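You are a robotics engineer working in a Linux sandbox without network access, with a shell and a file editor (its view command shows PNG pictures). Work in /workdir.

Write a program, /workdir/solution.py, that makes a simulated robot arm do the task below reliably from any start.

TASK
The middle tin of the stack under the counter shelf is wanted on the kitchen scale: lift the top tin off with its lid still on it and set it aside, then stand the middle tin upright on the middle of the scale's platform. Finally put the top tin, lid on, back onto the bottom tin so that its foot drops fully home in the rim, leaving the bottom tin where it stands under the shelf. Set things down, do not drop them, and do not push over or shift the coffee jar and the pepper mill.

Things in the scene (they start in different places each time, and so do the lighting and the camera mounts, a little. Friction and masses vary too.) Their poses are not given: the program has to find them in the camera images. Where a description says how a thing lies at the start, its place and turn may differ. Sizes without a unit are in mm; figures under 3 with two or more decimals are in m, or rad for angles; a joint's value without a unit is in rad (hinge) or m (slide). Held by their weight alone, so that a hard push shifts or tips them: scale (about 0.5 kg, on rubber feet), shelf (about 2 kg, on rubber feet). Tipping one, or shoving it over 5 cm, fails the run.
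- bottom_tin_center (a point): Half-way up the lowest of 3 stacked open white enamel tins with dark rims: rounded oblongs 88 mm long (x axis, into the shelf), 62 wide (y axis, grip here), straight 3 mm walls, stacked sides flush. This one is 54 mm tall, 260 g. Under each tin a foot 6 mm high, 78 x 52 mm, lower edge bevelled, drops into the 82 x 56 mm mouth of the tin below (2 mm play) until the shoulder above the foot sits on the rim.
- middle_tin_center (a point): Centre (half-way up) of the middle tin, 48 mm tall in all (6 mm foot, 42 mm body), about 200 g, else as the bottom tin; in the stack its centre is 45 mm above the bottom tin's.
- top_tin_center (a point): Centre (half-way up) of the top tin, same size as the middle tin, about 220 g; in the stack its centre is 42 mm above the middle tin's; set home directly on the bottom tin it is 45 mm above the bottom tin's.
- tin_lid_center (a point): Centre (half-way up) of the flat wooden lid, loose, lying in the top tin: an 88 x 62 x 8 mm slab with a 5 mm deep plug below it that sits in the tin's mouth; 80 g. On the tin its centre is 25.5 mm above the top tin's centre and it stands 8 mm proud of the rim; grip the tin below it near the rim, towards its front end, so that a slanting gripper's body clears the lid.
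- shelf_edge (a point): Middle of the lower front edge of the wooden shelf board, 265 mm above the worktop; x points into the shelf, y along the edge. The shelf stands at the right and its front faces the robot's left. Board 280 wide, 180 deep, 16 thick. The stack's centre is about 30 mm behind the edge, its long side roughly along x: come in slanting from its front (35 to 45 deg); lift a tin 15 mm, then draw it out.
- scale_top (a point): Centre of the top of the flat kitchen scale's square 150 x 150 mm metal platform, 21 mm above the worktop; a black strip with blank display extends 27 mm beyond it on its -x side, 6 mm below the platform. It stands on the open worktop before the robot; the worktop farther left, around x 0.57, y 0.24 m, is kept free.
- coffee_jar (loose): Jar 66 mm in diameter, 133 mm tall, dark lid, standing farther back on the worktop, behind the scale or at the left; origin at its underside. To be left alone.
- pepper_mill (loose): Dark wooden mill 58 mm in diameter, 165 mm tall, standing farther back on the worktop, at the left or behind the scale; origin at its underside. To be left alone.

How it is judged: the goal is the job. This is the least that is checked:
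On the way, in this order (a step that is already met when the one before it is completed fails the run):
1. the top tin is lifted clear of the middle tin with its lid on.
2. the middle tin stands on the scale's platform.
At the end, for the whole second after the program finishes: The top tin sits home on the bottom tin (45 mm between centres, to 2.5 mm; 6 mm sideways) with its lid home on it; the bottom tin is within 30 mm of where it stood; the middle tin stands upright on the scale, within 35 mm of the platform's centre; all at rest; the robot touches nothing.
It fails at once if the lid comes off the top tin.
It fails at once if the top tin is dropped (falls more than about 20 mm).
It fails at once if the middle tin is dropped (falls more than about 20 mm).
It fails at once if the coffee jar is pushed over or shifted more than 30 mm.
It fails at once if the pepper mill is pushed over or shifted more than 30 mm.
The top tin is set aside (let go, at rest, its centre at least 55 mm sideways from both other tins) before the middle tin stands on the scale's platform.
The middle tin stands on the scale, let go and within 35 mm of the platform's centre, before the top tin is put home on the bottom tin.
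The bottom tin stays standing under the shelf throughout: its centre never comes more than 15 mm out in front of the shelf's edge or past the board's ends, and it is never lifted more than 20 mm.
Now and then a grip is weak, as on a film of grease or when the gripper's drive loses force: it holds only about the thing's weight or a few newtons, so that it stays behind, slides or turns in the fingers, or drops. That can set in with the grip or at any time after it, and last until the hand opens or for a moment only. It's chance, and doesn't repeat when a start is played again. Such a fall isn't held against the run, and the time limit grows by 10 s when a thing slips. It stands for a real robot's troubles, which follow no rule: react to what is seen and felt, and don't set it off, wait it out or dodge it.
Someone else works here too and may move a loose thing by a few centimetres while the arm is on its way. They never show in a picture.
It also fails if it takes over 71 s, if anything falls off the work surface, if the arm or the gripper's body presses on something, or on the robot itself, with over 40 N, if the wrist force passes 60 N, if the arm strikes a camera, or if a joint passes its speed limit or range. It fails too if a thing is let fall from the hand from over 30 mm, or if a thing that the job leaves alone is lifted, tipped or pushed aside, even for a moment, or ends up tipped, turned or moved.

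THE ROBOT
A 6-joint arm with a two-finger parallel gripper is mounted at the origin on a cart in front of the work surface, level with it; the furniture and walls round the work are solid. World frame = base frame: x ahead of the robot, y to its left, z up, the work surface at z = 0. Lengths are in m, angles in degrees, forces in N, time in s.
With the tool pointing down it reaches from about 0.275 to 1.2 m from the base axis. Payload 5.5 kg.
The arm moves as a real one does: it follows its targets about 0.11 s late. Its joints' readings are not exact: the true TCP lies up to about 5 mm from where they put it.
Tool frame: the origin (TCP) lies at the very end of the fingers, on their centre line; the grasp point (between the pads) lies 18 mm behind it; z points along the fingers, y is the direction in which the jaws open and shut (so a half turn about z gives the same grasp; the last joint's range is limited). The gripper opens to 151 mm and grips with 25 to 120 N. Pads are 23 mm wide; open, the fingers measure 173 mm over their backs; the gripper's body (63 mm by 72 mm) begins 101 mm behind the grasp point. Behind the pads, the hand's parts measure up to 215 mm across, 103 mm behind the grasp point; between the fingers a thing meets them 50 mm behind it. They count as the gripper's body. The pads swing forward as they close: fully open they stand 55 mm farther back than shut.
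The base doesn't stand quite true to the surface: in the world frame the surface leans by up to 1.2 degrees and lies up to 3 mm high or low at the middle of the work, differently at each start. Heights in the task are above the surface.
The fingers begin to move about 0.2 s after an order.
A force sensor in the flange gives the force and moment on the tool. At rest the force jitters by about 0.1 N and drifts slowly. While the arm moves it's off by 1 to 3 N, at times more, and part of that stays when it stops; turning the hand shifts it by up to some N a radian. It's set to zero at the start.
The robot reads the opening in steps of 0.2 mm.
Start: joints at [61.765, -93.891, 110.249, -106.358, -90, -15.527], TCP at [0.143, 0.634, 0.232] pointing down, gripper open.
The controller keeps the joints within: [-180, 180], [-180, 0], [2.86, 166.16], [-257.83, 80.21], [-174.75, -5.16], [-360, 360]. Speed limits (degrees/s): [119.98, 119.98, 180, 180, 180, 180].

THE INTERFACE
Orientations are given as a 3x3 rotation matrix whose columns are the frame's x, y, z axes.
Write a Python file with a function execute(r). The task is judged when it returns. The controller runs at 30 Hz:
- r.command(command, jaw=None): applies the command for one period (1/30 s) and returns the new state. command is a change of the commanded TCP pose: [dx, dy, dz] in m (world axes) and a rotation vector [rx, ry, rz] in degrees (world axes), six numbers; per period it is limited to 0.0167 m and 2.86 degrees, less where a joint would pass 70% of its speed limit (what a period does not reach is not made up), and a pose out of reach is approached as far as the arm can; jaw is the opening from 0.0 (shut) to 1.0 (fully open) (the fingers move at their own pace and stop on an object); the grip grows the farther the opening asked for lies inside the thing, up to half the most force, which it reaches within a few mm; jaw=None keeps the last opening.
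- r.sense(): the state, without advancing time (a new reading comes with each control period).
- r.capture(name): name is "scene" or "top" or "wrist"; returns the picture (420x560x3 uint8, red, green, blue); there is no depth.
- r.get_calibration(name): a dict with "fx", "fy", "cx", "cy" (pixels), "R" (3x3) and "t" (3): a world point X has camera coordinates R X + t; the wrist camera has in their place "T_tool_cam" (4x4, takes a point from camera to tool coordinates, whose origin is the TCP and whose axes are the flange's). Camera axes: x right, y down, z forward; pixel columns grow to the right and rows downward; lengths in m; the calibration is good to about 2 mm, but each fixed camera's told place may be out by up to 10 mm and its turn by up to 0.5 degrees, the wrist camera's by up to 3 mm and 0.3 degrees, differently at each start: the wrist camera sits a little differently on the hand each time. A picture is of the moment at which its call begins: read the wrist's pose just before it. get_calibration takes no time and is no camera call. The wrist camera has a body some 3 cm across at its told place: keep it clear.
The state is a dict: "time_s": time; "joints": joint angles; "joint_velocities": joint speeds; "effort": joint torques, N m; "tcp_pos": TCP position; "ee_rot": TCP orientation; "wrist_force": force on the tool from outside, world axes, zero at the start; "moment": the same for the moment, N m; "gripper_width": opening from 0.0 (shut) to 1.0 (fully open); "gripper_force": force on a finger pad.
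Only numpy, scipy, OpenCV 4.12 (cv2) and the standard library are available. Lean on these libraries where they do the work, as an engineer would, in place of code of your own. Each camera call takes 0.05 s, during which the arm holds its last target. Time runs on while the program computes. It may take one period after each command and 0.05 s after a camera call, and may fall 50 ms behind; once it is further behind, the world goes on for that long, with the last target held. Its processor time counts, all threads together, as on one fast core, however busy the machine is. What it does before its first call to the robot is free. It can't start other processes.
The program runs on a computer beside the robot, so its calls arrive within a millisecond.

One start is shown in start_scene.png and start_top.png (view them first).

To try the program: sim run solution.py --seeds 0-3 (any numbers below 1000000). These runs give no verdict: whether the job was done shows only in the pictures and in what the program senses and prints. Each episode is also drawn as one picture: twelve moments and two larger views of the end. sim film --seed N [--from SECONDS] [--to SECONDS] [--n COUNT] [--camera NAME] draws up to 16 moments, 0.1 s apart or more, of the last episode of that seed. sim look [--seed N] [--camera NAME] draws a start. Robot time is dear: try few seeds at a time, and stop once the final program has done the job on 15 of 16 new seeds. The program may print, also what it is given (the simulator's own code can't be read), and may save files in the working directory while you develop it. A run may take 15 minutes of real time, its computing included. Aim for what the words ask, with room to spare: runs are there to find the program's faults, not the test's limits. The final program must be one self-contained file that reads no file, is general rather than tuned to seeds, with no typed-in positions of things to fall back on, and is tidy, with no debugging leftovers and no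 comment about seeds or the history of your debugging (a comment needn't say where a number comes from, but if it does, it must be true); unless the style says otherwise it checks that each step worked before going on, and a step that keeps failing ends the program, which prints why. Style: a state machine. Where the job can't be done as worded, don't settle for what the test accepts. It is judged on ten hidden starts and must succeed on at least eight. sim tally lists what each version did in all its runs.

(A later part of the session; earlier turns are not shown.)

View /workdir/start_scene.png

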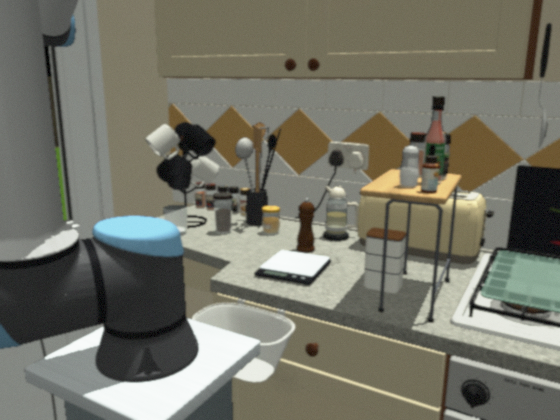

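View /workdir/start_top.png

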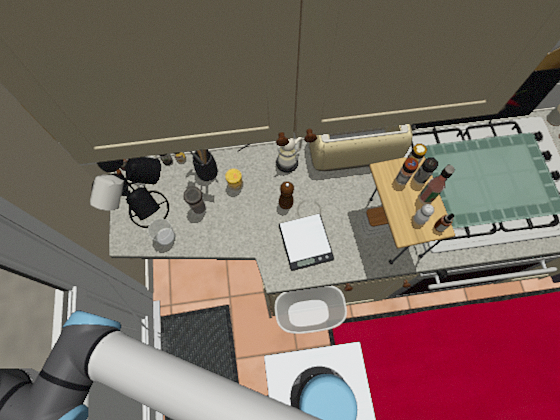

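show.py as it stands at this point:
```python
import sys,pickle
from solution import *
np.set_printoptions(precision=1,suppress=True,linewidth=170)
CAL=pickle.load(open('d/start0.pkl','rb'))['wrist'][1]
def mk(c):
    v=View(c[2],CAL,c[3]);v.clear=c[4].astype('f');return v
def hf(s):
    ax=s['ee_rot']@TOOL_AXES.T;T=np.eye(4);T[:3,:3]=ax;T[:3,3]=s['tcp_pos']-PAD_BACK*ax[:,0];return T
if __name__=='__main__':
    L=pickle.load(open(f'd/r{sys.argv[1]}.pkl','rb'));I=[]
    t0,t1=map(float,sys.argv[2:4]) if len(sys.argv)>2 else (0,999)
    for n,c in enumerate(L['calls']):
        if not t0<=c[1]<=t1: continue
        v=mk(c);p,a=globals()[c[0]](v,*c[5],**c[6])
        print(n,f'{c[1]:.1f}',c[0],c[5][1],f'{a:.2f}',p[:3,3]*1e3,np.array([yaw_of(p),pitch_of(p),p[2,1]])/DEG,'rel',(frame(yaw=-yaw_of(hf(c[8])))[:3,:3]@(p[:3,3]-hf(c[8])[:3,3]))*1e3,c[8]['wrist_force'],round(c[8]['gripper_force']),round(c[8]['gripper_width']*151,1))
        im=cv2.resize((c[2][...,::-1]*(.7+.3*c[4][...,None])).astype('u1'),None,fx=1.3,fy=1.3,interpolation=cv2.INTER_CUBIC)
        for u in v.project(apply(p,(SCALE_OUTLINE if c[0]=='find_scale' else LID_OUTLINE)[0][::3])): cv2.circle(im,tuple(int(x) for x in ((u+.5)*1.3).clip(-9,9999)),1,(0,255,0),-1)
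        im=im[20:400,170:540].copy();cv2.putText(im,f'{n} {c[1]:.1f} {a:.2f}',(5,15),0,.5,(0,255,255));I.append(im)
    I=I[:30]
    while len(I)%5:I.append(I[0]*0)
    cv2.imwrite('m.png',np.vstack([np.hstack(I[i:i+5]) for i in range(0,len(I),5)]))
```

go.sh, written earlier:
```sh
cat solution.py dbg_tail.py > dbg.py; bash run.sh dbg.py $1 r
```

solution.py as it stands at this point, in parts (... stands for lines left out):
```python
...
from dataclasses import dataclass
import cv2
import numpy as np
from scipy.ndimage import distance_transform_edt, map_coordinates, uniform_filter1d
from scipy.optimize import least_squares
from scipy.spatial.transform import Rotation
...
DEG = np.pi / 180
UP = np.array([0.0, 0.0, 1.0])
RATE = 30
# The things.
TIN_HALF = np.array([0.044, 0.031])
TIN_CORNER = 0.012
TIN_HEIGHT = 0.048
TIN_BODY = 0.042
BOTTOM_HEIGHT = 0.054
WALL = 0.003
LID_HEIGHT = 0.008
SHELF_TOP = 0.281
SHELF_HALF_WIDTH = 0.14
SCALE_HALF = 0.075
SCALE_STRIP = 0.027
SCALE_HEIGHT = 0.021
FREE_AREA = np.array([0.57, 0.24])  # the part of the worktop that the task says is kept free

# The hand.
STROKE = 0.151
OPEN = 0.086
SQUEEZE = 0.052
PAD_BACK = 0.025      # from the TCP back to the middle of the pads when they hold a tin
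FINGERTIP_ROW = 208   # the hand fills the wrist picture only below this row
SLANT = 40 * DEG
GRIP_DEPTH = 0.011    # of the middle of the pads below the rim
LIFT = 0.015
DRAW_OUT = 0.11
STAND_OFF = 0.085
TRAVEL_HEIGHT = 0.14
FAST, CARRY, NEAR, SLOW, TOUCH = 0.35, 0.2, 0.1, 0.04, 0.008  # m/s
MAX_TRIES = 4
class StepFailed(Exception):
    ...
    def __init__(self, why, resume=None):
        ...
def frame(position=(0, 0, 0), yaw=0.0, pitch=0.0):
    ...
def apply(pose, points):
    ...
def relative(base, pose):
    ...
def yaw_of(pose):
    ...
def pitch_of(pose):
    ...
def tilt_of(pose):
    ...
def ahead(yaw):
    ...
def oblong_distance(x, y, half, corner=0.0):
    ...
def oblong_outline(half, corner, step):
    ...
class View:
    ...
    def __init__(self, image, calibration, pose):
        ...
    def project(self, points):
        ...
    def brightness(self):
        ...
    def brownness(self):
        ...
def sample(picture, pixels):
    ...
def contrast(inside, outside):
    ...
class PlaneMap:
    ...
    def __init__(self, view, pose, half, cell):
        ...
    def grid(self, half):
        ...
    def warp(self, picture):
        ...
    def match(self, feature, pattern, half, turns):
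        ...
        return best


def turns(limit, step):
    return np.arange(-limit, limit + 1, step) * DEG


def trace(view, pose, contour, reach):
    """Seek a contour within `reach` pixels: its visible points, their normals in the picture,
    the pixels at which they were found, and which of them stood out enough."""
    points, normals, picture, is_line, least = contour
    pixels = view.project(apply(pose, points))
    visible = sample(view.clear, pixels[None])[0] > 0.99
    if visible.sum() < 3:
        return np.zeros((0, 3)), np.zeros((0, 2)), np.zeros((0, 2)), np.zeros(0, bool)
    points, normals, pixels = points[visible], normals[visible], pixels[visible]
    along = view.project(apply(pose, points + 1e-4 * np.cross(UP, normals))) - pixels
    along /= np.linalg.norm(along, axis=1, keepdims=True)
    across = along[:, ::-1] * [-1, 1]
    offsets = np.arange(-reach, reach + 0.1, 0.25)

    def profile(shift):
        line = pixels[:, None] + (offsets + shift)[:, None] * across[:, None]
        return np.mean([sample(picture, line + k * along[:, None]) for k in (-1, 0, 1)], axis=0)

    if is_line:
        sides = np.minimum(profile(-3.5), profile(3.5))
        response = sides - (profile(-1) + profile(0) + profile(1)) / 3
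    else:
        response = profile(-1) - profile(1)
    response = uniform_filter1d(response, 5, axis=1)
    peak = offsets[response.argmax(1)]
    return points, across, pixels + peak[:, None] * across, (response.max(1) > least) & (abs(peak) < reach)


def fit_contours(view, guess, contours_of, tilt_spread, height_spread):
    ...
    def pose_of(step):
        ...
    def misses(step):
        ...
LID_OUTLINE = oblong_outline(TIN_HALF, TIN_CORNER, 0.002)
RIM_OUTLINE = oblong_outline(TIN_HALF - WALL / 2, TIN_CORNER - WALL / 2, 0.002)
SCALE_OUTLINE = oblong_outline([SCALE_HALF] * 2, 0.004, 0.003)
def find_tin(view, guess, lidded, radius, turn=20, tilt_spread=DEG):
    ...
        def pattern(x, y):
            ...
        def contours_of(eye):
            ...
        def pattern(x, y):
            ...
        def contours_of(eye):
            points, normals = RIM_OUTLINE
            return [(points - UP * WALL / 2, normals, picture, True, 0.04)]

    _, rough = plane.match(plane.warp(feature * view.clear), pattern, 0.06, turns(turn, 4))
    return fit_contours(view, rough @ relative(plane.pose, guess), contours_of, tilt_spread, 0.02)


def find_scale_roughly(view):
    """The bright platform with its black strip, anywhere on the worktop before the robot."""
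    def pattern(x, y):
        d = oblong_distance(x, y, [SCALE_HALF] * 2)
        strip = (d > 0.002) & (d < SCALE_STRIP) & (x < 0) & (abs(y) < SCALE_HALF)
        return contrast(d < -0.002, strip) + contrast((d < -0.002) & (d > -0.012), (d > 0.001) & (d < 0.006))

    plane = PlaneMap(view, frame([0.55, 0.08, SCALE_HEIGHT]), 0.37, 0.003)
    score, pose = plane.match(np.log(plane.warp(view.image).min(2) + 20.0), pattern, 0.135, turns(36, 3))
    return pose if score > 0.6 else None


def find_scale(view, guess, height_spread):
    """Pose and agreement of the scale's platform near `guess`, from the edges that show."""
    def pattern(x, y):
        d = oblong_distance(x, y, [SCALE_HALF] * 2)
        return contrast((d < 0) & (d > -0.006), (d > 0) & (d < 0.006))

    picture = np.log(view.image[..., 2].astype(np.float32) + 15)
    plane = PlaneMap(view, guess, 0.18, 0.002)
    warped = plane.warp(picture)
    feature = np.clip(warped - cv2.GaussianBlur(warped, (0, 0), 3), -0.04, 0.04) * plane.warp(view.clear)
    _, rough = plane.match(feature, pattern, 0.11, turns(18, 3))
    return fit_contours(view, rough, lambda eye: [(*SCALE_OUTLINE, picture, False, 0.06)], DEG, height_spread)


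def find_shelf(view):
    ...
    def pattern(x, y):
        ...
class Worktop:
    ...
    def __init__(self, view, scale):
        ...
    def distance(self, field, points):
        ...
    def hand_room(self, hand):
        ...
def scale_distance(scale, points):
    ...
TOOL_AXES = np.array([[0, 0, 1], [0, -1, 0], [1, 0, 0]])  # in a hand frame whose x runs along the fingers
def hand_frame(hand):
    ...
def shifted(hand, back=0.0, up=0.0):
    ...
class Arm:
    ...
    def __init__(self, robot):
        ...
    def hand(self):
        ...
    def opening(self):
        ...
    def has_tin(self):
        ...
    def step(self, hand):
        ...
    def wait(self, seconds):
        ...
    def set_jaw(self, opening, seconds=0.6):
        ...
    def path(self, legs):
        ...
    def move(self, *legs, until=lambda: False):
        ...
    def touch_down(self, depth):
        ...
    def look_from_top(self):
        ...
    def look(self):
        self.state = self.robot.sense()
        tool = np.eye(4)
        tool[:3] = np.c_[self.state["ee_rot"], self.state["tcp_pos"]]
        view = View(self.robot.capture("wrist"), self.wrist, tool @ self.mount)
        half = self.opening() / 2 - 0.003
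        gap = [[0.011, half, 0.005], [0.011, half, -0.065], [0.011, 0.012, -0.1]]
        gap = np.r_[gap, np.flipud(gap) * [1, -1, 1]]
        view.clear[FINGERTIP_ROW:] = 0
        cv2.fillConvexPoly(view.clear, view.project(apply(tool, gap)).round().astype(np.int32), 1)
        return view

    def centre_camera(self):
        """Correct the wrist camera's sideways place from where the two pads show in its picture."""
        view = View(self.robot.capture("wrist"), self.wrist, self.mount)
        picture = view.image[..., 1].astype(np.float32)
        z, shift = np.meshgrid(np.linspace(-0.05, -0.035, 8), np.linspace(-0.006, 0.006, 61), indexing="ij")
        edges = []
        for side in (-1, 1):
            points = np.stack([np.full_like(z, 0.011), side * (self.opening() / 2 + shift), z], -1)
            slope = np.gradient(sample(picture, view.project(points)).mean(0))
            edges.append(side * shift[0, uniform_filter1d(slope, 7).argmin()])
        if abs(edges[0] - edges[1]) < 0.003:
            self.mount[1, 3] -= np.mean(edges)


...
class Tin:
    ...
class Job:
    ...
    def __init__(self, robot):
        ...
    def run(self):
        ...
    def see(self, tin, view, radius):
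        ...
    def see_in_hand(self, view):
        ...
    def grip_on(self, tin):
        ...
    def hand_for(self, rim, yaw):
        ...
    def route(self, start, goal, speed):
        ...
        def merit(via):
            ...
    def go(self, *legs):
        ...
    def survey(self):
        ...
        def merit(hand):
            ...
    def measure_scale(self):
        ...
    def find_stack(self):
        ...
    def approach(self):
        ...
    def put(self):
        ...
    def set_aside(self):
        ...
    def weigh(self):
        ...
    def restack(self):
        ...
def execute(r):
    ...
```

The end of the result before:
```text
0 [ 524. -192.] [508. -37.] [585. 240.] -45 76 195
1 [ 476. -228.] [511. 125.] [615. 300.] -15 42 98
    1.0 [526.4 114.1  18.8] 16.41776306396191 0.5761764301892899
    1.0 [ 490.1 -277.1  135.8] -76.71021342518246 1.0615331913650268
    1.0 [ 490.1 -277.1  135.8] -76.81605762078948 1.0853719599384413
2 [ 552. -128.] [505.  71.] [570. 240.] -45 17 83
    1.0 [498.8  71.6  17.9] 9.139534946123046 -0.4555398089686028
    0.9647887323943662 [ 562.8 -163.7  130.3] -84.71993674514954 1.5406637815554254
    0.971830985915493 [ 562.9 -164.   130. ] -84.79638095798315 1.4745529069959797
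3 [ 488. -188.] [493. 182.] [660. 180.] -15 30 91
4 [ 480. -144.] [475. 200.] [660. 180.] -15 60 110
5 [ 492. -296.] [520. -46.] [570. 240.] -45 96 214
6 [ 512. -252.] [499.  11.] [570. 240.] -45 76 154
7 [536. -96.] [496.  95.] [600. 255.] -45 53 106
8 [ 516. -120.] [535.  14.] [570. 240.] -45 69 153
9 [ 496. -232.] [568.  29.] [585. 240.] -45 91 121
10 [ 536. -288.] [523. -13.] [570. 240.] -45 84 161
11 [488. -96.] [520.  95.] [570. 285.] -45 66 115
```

```bash
cd /workdir; bash go.sh 1-1; python3 show.py 1
```

View /workdir/m.png

```text
seed 1: ran (32.53 s)
  peaks (forces smoothed over 0.04 s; joint_speed as a share of its limit): {'wrist_N': 34.48, 'joint_speed': 0.36}
  printed:
    [ 0.6103  0.3     0.0347 -0.2618  0.6981]
    True [ 0.6103  0.3     0.0336 -0.2618  0.6981]
    Stopped in weigh: the hand was held up on its way
    mount 0.0052
seed 1 drawn, picture: /workdir/pics/film_15_1.png
1 run
0 3.1 find_scale 0.01 1.00 [525.3 114.4  19.8] [16.4  0.8 -0.5] rel [ 175.7    8.5 -181.1] [-10.1   8.6  -3.4] 0 86.1
1 5.3 find_tin True 1.00 [ 489.8 -276.7  135.5] [-77.2   0.7  -0.2] rel [146.6  -0.2 -41.4] [-9.5  9.8 -4.2] 0 86.1
2 6.5 find_tin True 1.00 [ 488.9 -275.3  136.6] [-77.    0.3  -0.5] rel [ 89.5  -0.4 -13. ] [-9.4  9.8 -4.5] 0 86.1
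3 8.1 find_tin True 1.00 [ 487.8 -273.   137.2] [-77.1   0.4  -0.4] rel [ 3.6 -0.4 11.6] [-9.2  9.9 -4.4] 0 86.1
4 8.7 find_tin True 1.00 [ 489.8 -274.3  136.9] [-76.5   1.7  -0.5] rel [ 5.1  1.1 10.9] [-10.3  10.4  -0.6] 64 61.1
5 9.6 find_tin True 1.00 [ 489.5 -273.7  150.7] [-76.6   0.7  -0.6] rel [ 4.9  1.1 10.5] [-9.2  9.7 -8.4] 64 61.1
6 11.4 find_tin True 1.00 [ 464.7 -166.3  152.4] [-76.6   1.9  -0.6] rel [ 4.6  1.2 12.2] [-9.2  9.2 -8.2] 64 61.1
7 14.6 find_tin True 1.00 [615.5 299.6  85.5] [-14.6   2.3  -0.6] rel [ 5.4  1.1 11.3] [-10.6   2.   -8.4] 64 61.1
8 17.4 find_tin True 1.00 [615.3 299.9  44.5] [-14.8   1.2  -0.6] rel [ 4.9  1.2 11. ] [-10.7   1.8  -3.7] 64 61.1
9 19.7 find_tin True 0.96 [619.4 299.1  41.8] [-14.7   3.9   0.1] rel [ 94.    1.5 -51.8] [-10.5   1.8  -4.8] 0 86.1
10 23.3 find_tin False 1.00 [ 487.  -270.6  100.4] [-77.2   0.7  -0.5] rel [79.1 -1.1 -7.1] [-9.2 10.  -4.5] 0 86.1
11 24.8 find_tin False 1.00 [ 486.5 -270.5  100.5] [-77.2   0.3  -0.3] rel [-0.1 -0.4 11.1] [-9.2 10.3 -4.5] 0 86.1
12 25.4 find_tin False 0.73 [ 489.  -274.3  101.8] [-76.1   7.3  -0.3] rel [ 4.   1.1 12.1] [-9.7 10.7 -0.3] 64 60.9
13 26.4 find_tin False 0.73 [ 490.1 -279.2  116.8] [-76.1  14.2  -0.2] rel [ 9.3  1.3 12.6] [-9.2  9.7 -7.2] 64 60.9
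14 28.1 find_tin False 0.28 [ 457.7 -168.1  126.1] [-76.1  16.3  -0. ] rel [ 3.8 -5.6 21.9] [-8.9  9.4 -6.8] 64 60.9
15 30.4 find_scale 0.001 0.77 [524.1 113.1  19.6] [16.4  0.7 -0.3] rel [  4.6  -7.1 -46.1] [-9.8  9.  -7. ] 64 60.9
```

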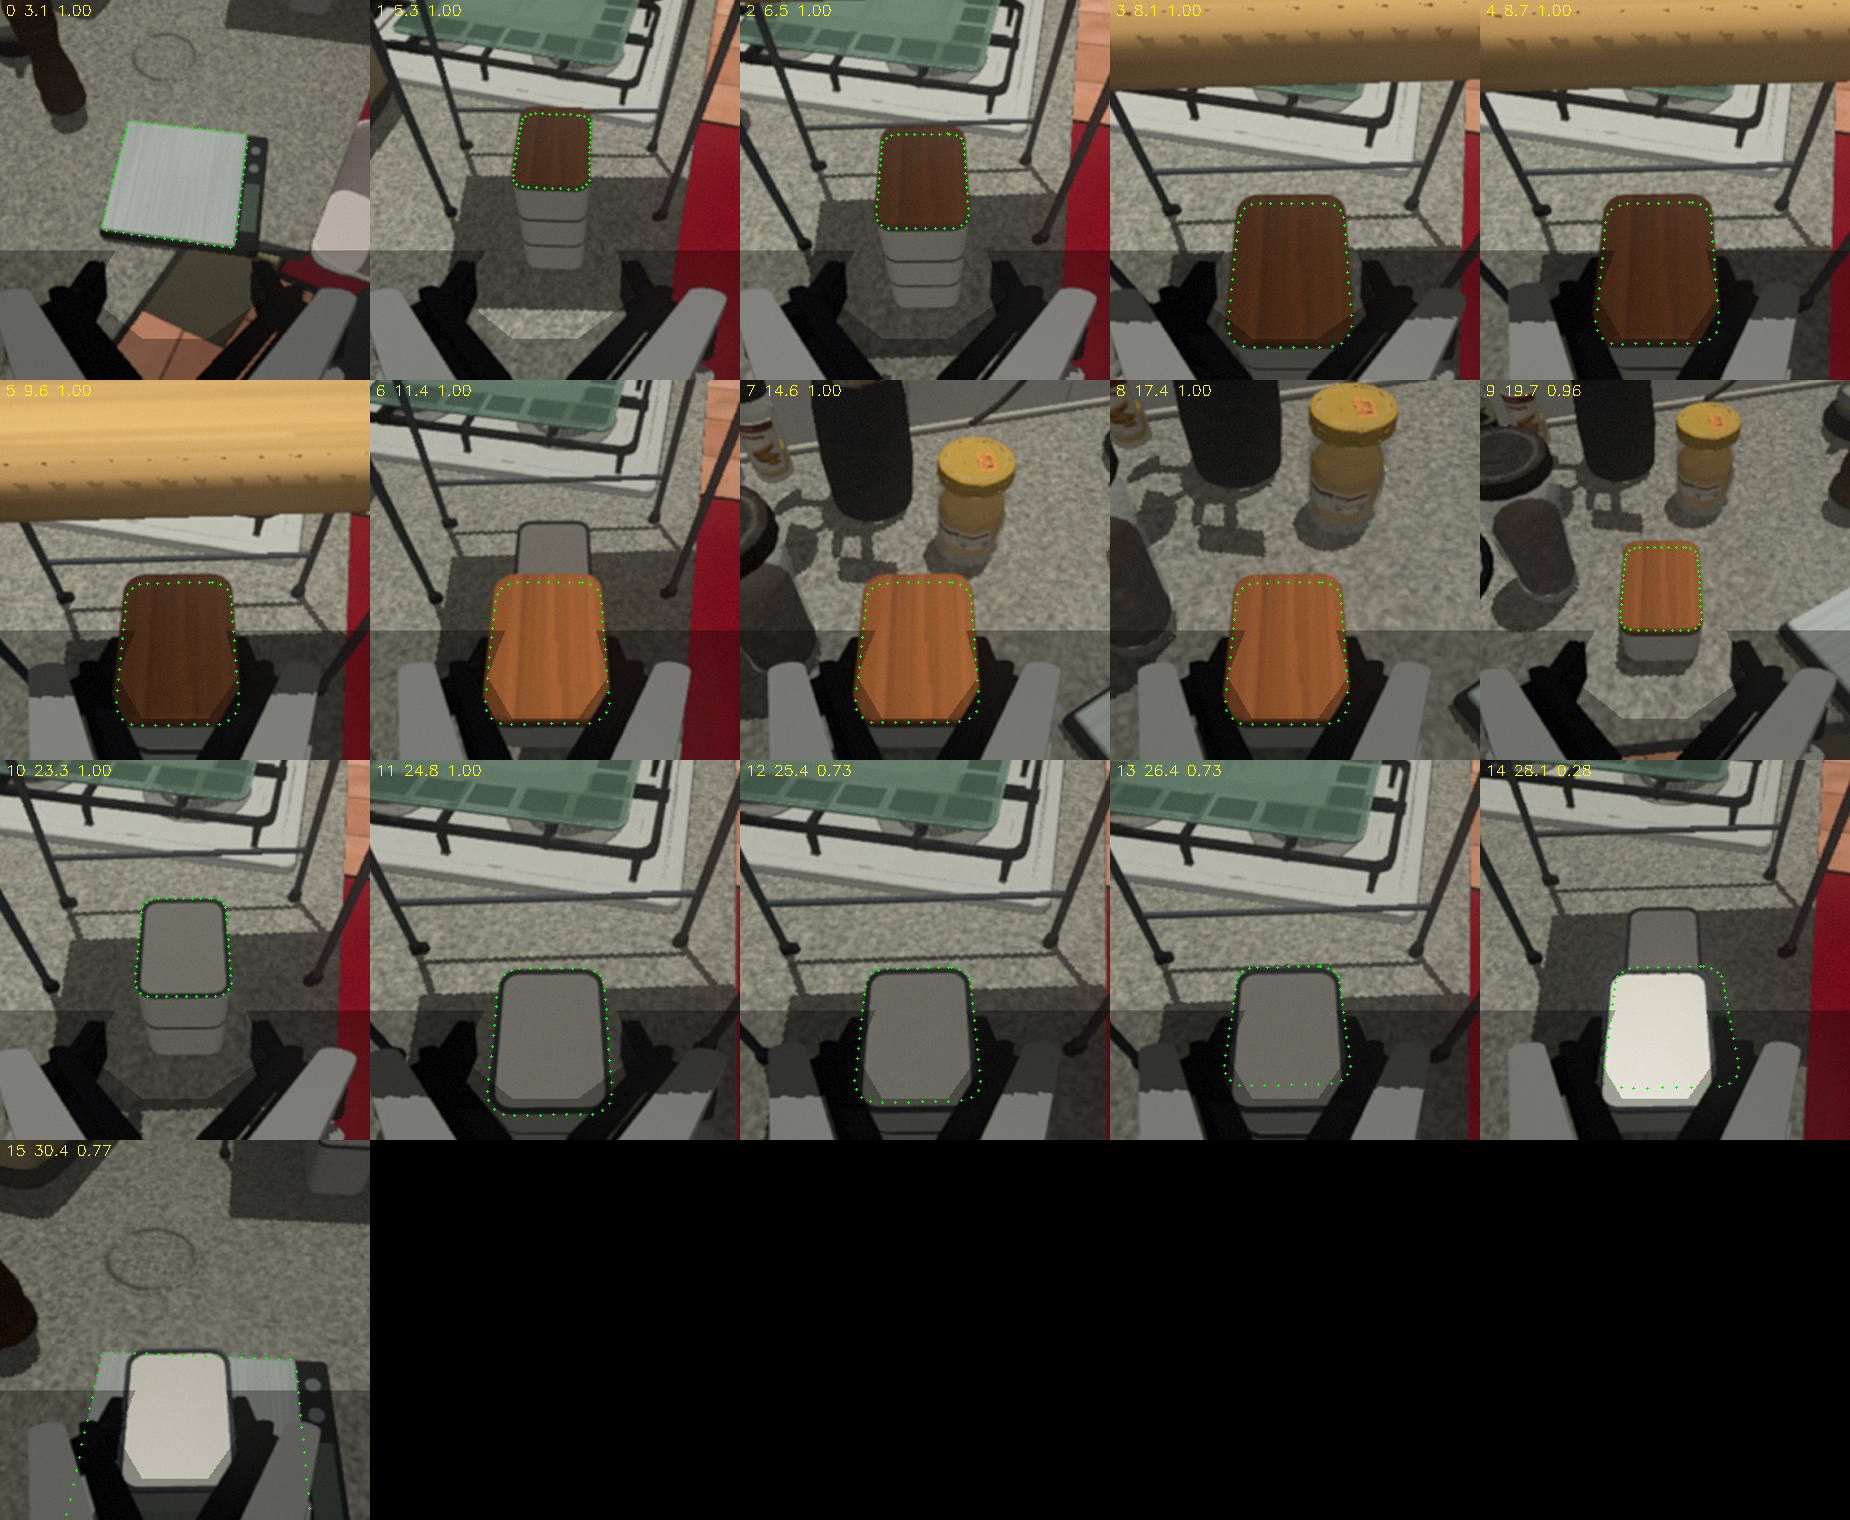

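```bash
cd /workdir; python3 - <<'E'
s=open('solution.py').read()
def rep(a,b):
    global s
    assert s.count(a)==1,a
    s=s.replace(a,b)
def between(a,b,new):
    global s
    i=s.index(a);j=s.index(b,i);s=s[:i]+new+s[j:]
between('def trace(','def find_scale_roughly','''def trace(view, pose, points, normals, picture, reach):
    """Seek, within `reach` pixels, where the picture falls off outwards across an outline.

    Returns the visible points, their normals in the picture, the pixels found and the fall there.
    """
    pixels = view.project(apply(pose, points))
    along = view.project(apply(pose, points + 1e-4 * np.cross(UP, normals))) - pixels
    along /= np.linalg.norm(along, axis=1, keepdims=True)
    across = along[:, ::-1] * [-1, 1]
    offsets = np.arange(-reach, reach + 0.1, 0.25)

    def profile(shift):
        line = pixels[:, None] + (offsets + shift)[:, None] * across[:, None]
        return np.mean([sample(picture, line + k * along[:, None]) for k in (-1, 0, 1)], axis=0)

    fall = uniform_filter1d(profile(-1) - profile(1), 5, axis=1)
    peak = offsets[fall.argmax(1)]
    found = points, across, pixels + peak[:, None] * across, fall.max(1) * (abs(peak) < reach)
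    visible = sample(view.clear, pixels[None])[0] > 0.99
    return [part[visible] for part in found]


def fit_outline(view, guess, outline_from, picture, least_fall, pitch_spread, height_spread):
    """Refine a pose on its outline. Returns it with the share of the visible outline that agrees."""
    def pose_of(step):
        change = np.eye(4)
        change[:3, :3] = cv2.Rodrigues(step[3:] * DEG)[0]
        change[:3, 3] = step[:3] / 1000
        return guess @ change

    def misses(step):
        return ((view.project(apply(pose_of(step), points)) - found) * across).sum(1)

    step = np.zeros(6)  # mm and degrees
    stiffness = np.array([0.01, 0.01, 0.001 / height_spread, 1.0, DEG / pitch_spread, 0.01])
    for reach in (6, 3, 2):
        pose = pose_of(step)
        outline = outline_from(relative(pose, view.pose)[:3, 3])
        points, across, found, fall = trace(view, pose, *outline, picture, reach)
        strong = fall > least_fall
        if strong.sum() < 20:
            return guess, 0.0
        for tolerance in (reach, reach / 4):
            weights = strong / np.hypot(1, misses(step) / tolerance)
            step = least_squares(lambda s: np.r_[weights * misses(s), stiffness * s], step,
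                                 method="lm", ftol=1e-3).x
    return pose_of(step), np.mean(strong & (abs(misses(step)) < 1))


TIN_OUTLINE = oblong_outline(TIN_HALF, TIN_CORNER, 0.002)
SCALE_OUTLINE = oblong_outline([SCALE_HALF] * 2, 0.004, 0.003)


def lid_outline(eye):
    """The lid's silhouette from `eye`: the lower edge on the near side, the upper edge elsewhere."""
    points, normals = TIN_OUTLINE
    turned_away = ((eye - points) * normals).sum(1, keepdims=True) < 0
    return points + turned_away * UP * (LID_HEIGHT - LID_ROUNDING) - LID_INSET * normals, normals


def mouth_outline(eye):
    """Where the white inside of an open tin meets its dark rim, as seen from `eye`."""
    points, normals = TIN_OUTLINE
    inside_shows = ((eye - points) * normals).sum(1, keepdims=True) < -RIM_WIDTH
    return points - RIM_WIDTH * normals - inside_shows * UP * RIM_DEPTH, normals


def find_tin(view, guess, lidded, radius, turn=20, pitch_spread=0.5 * DEG, height_spread=0.02):
    """Pose and agreement of a tin near `guess`, from its wooden lid or else its dark rim."""
    def pattern(x, y):
        d = oblong_distance(x, y, TIN_HALF, TIN_CORNER)
        if lidded:
            return contrast(d < 0, (d > 0) & (d < 0.01))
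        return contrast((d < -WALL) & (d > -2 * WALL), (d < 0) & (d > -WALL))

    plane = PlaneMap(view, guess @ frame(UP * LID_HEIGHT / 2 * lidded), radius + 0.06, 0.0015)
    if lidded:
        picture, outline, least_fall = view.brownness(), lid_outline, 5
        feature = picture > 0.15 * view.image[..., 0] + 3
    else:
        picture, outline, least_fall = view.image[..., 0].astype(np.float32), mouth_outline, 12
        feature = np.clip(cv2.blur(picture, (3, 3)) - cv2.blur(picture, (9, 9)), -8, 8)
    _, rough = plane.match(plane.warp(feature * view.clear), pattern, 0.06, turns(turn, 4))
    rough = rough @ relative(plane.pose, guess)
    return fit_outline(view, rough, outline, picture, least_fall, pitch_spread, height_spread)


''')
rep('fit_contours(view, rough, lambda eye: [(*SCALE_OUTLINE, picture, False, 0.06)], DEG, height_spread)','fit_outline(view, rough, lambda eye: SCALE_OUTLINE, picture, 0.06, DEG, height_spread)')
rep('LID_HEIGHT = 0.008\n','LID_HEIGHT = 0.008\nLID_ROUNDING = 0.0\nLID_INSET = 0.0\nRIM_WIDTH = 0.003\nRIM_DEPTH = 0.003\n')
between('        half = self.opening() / 2 - 0.003','        gap = np.r_','''        half = self.opening() / 2
        gap = [[0.011, half, 0.005], [0.011, half, -0.09], [0.011, 0.016, -0.125]]
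''')
rep('z, shift = np.meshgrid(np.linspace(-0.05, -0.035, 8)','x, shift = np.meshgrid(np.linspace(-0.006, 0.004, 8)')
rep('[np.full_like(z, 0.011), side * (self.opening() / 2 + shift), z]','[x, side * (self.opening() / 2 + shift), np.full_like(x, -0.014)]')
open('solution.py','w').write(s)
E
cat > t4.py <<'E'
from show import *
import solution as S
L=pickle.load(open('d/r1.pkl','rb'));C=L['calls']
def bundle(ids,lid,names):
    V=[mk(C[i]) for i in ids]
    for v in V: v.clear[:300]=1
    p0=C[ids[-1]][7][0];x=np.r_[np.zeros(6),[getattr(S,n)*1e3 for n in names],12]
    P0,N0=oblong_outline(TIN_HALF,.012,.002)
    def setp(x):
        for n,a in zip(names,x[6:]): setattr(S,n,a/1e3)
        cor=(abs(N0[:,:2]).min(1)>1e-6)[:,None]
        S.TIN_OUTLINE=(P0+cor*(x[8]-12)/1e3*(N0-np.sign(N0)),N0)
        T=np.eye(4);T[:3,:3]=cv2.Rodrigues(x[3:6]*DEG)[0];T[:3,3]=x[:3]/1e3;return p0@T
    out=lid_outline if lid else mouth_outline
    for reach in (6,3,2):
        p=setp(x);E=[relative(p,v.pose)[:3,3] for v in V]
        tr=[trace(v,p,*out(e),v.brownness() if lid else v.image[...,0].astype('f'),reach) for v,e in zip(V,E)]
        def f(x):
            p=setp(x);return np.concatenate([((v.project(apply(p,out(e)[0]))-t[2])*t[1]).sum(1)*(t[3]>5) for v,e,t in zip(V,E,tr)]+[x[3:5]*.3])
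        r=least_squares(f,x,loss='soft_l1',f_scale=.5);x=r.x
    p=setp(x);print(ids,p[:3,3]*1e3,pitch_of(p)/DEG,x[6:].round(2).tolist(),r.fun.std(),(np.sqrt(np.diag(np.linalg.inv(r.jac.T@r.jac)))*r.fun.std()).round(2).tolist())
bundle([1,2,3],True,['LID_ROUNDING','LID_INSET']);bundle([8,9],True,['LID_ROUNDING','LID_INSET']);bundle([10,11],False,['RIM_WIDTH','RIM_DEPTH'])
z=lambda a:cv2.resize(a[...,::-1],None,fx=5,fy=5,interpolation=cv2.INTER_CUBIC)
cv2.imwrite('m.png',np.hstack([z(C[i][2][120:330,205:335]) for i in (8,11,14)]))
for s in L['st']:
    if 16<s['time_s']<17.6 or 8.2<s['time_s']<9.3: print(round(s['time_s'],2),s['tcp_pos'][2].round(4),s['wrist_force'],s['gripper_force'])
E
python3 t4.py
```

View /workdir/m.png

```text
[1, 2, 3] [ 487.5 -270.6  141.8] 1.4237455759235218 [-0.22, 0.85, 12.67] 0.34714838092308103 [0.11, 0.03, 0.34, 0.14, 0.4, 0.07, 0.65, 0.06, 0.13]
[8, 9] [615.  300.   50.4] 2.396714179599323 [4.47, 0.23, 12.28] 0.3195073528476434 [0.19, 0.03, 0.45, 0.18, 0.38, 0.07, 0.72, 0.08, 0.19]
[10, 11] [ 487.  -271.6   98.7] 0.019583500056922283 [2.99, 1.76, 12.24] 0.25986374405253954 [0.09, 0.03, 0.3, 0.13, 0.33, 0.05, 0.06, 0.59, 0.11]
8.23 0.1096 [-9.1  9.8 -4.5] 0.0
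8.27 0.1096 [-9.2  9.7 -4.6] 0.0
8.3 0.1096 [-9.2  9.7 -4.3] 0.0
8.33 0.1096 [-9.1  9.5 -4.5] 0.0
8.37 0.1096 [-9.3  9.5 -4.4] 0.0
8.4 0.1096 [-9.   9.5 -4.4] 0.0
8.43 0.1096 [-9.   9.8 -4.5] 0.07334495661780238
8.47 0.1096 [-11.2  13.4   8.7] 35.893384516239166
8.5 0.1099 [-10.2  10.4  -0.9] 63.84004332125187
8.53 0.1099 [-10.2  10.4  -0.4] 63.84324699640274
8.57 0.1099 [-10.4  10.3  -0.6] 63.84634617716074
8.6 0.1099 [-10.3  10.4  -0.7] 63.84593289345503
8.63 0.1099 [-10.4  10.4  -0.5] 63.84396035224199
8.67 0.1099 [-10.4  10.4  -0.6] 63.84463593363762
8.7 0.1099 [-10.3  10.4  -0.6] 63.84464353322983
8.78 0.1099 [-10.3  10.4  -0.7] 63.84520277380943
8.82 0.1099 [-10.3  10.1  -0.7] 63.85840471833944
8.85 0.1099 [-9.6  9.6 -1.9] 63.91960445791483
8.88 0.1099 [-9.2  8.5 -3.9] 63.82912639528513
8.92 0.11 [-9.4  9.4 -6.4] 63.845154605805874
8.95 0.1101 [-9.5  9.9 -8.7] 64.00655183941126
8.98 0.1104 [-9.6  9.9 -8.8] 64.01777386665344
9.02 0.111 [-9.4  9.4 -9. ] 64.02042668312788
9.05 0.1119 [-8.9  9.7 -8.8] 64.02116887271404
9.08 0.1129 [-9.1  9.3 -8.7] 64.02090355753899
9.12 0.1141 [-9.6  9.4 -8.3] 64.02028866112232
9.15 0.1153 [-9.2  9.6 -8. ] 64.02032487094402
9.18 0.1165 [-9.1  9.8 -8.2] 64.02106750756502
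9.22 0.1178 [-9.2  9.8 -8. ] 64.0208201855421
9.25 0.119 [-9.   9.9 -8.2] 64.01943393051624
9.28 0.1202 [-9.2 10.1 -8.2] 64.01910725980997
16.03 0.0261 [-11.1   1.8  -8. ] 64.03034627437592
16.07 0.0258 [-10.9   1.8  -8.1] 64.03033420443535
16.1 0.0255 [-10.7   1.6  -7.8] 64.03126817196608
16.13 0.0253 [-10.9   1.8  -8. ] 64.03047479689121
16.17 0.025 [-10.5   2.2  -7.8] 64.031030125916
16.2 0.0247 [-10.9   2.   -7.9] 64.03072535991669
16.23 0.0245 [-10.6   2.   -7.9] 64.03098430484533
16.27 0.0242 [-10.7   2.3  -7.9] 64.0303810313344
16.3 0.0239 [-10.6   2.3  -8. ] 64.03136696666479
16.33 0.0237 [-10.4   2.1  -7.8] 64.03101090341806
16.37 0.0234 [-10.6   1.8  -7.9] 64.03064701706171
16.4 0.0231 [-10.5   1.8  -8. ] 64.03025709092617
16.43 0.0229 [-10.5   1.9  -7.8] 64.03054788708687
16.47 0.0226 [-10.5   2.   -8.1] 64.03042685240507
16.5 0.0223 [-10.6   1.9  -8. ] 64.02994059026241
16.53 0.0221 [-10.7   2.3  -8. ] 64.03075855225325
16.57 0.0218 [-10.8   2.   -8. ] 64.03028894215822
16.6 0.0215 [-10.6   2.1  -8. ] 64.02971494942904
16.63 0.0213 [-10.5   2.2  -8. ] 64.03019931167364
16.67 0.021 [-10.7   2.   -7.8] 64.03054006397724
16.7 0.0207 [-10.8   2.1  -7.8] 64.03084561228752
16.73 0.0205 [-10.6   2.1  -7.7] 64.03110131621361
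16.77 0.0202 [-10.6   1.9  -7.9] 64.03056811541319
16.8 0.0199 [-10.6   1.9  -7.9] 64.03079900890589
16.83 0.0197 [-10.6   2.1  -8.3] 64.03031174093485
16.87 0.0194 [-10.4   2.1  -8.1] 64.03081309050322
16.9 0.0191 [-10.3   2.   -8. ] 64.03186339884996
16.93 0.0189 [-10.3   2.1  -7.9] 64.03094284236431
16.97 0.0186 [-10.6   1.8  -7.7] 64.03003513813019
17.0 0.0183 [-10.6   2.   -7.7] 64.02995444834232
17.03 0.0181 [-10.3   1.8  -7.8] 64.03134763240814
17.07 0.0178 [-10.8   2.   -8.1] 64.03027351945639
17.1 0.0175 [-10.8   1.9  -5.8] 64.05264761298895
17.13 0.0175 [-12.3   1.8  -2.3] 64.45611387491226
17.17 0.0174 [-12.6   1.6   0.1] 64.62137047201395
17.2 0.0174 [-12.4   1.9  -0.3] 64.71536558121443
17.23 0.0174 [-12.    1.8  -1.6] 64.64038129895926
17.27 0.0175 [-11.4   1.8  -2.7] 64.45764597505331
17.3 0.0175 [-11.3   2.   -3.2] 64.35384001582861
17.33 0.0175 [-11.1   1.9  -3.5] 64.30452235043049
17.37 0.0175 [-10.7   1.8  -3.7] 64.28441494703293
17.45 0.0175 [-10.8   2.1  -3.5] 64.2754914611578
17.48 0.0175 [-10.8   2.   -3.6] 64.27484795451164
17.52 0.0175 [-10.7   1.9  -3.7] 64.27314218133688
17.55 0.0175 [-10.8   1.9  -3.6] 64.27292112261057
17.58 0.0175 [-10.6   1.9  -3.6] 64.27359234541655
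```

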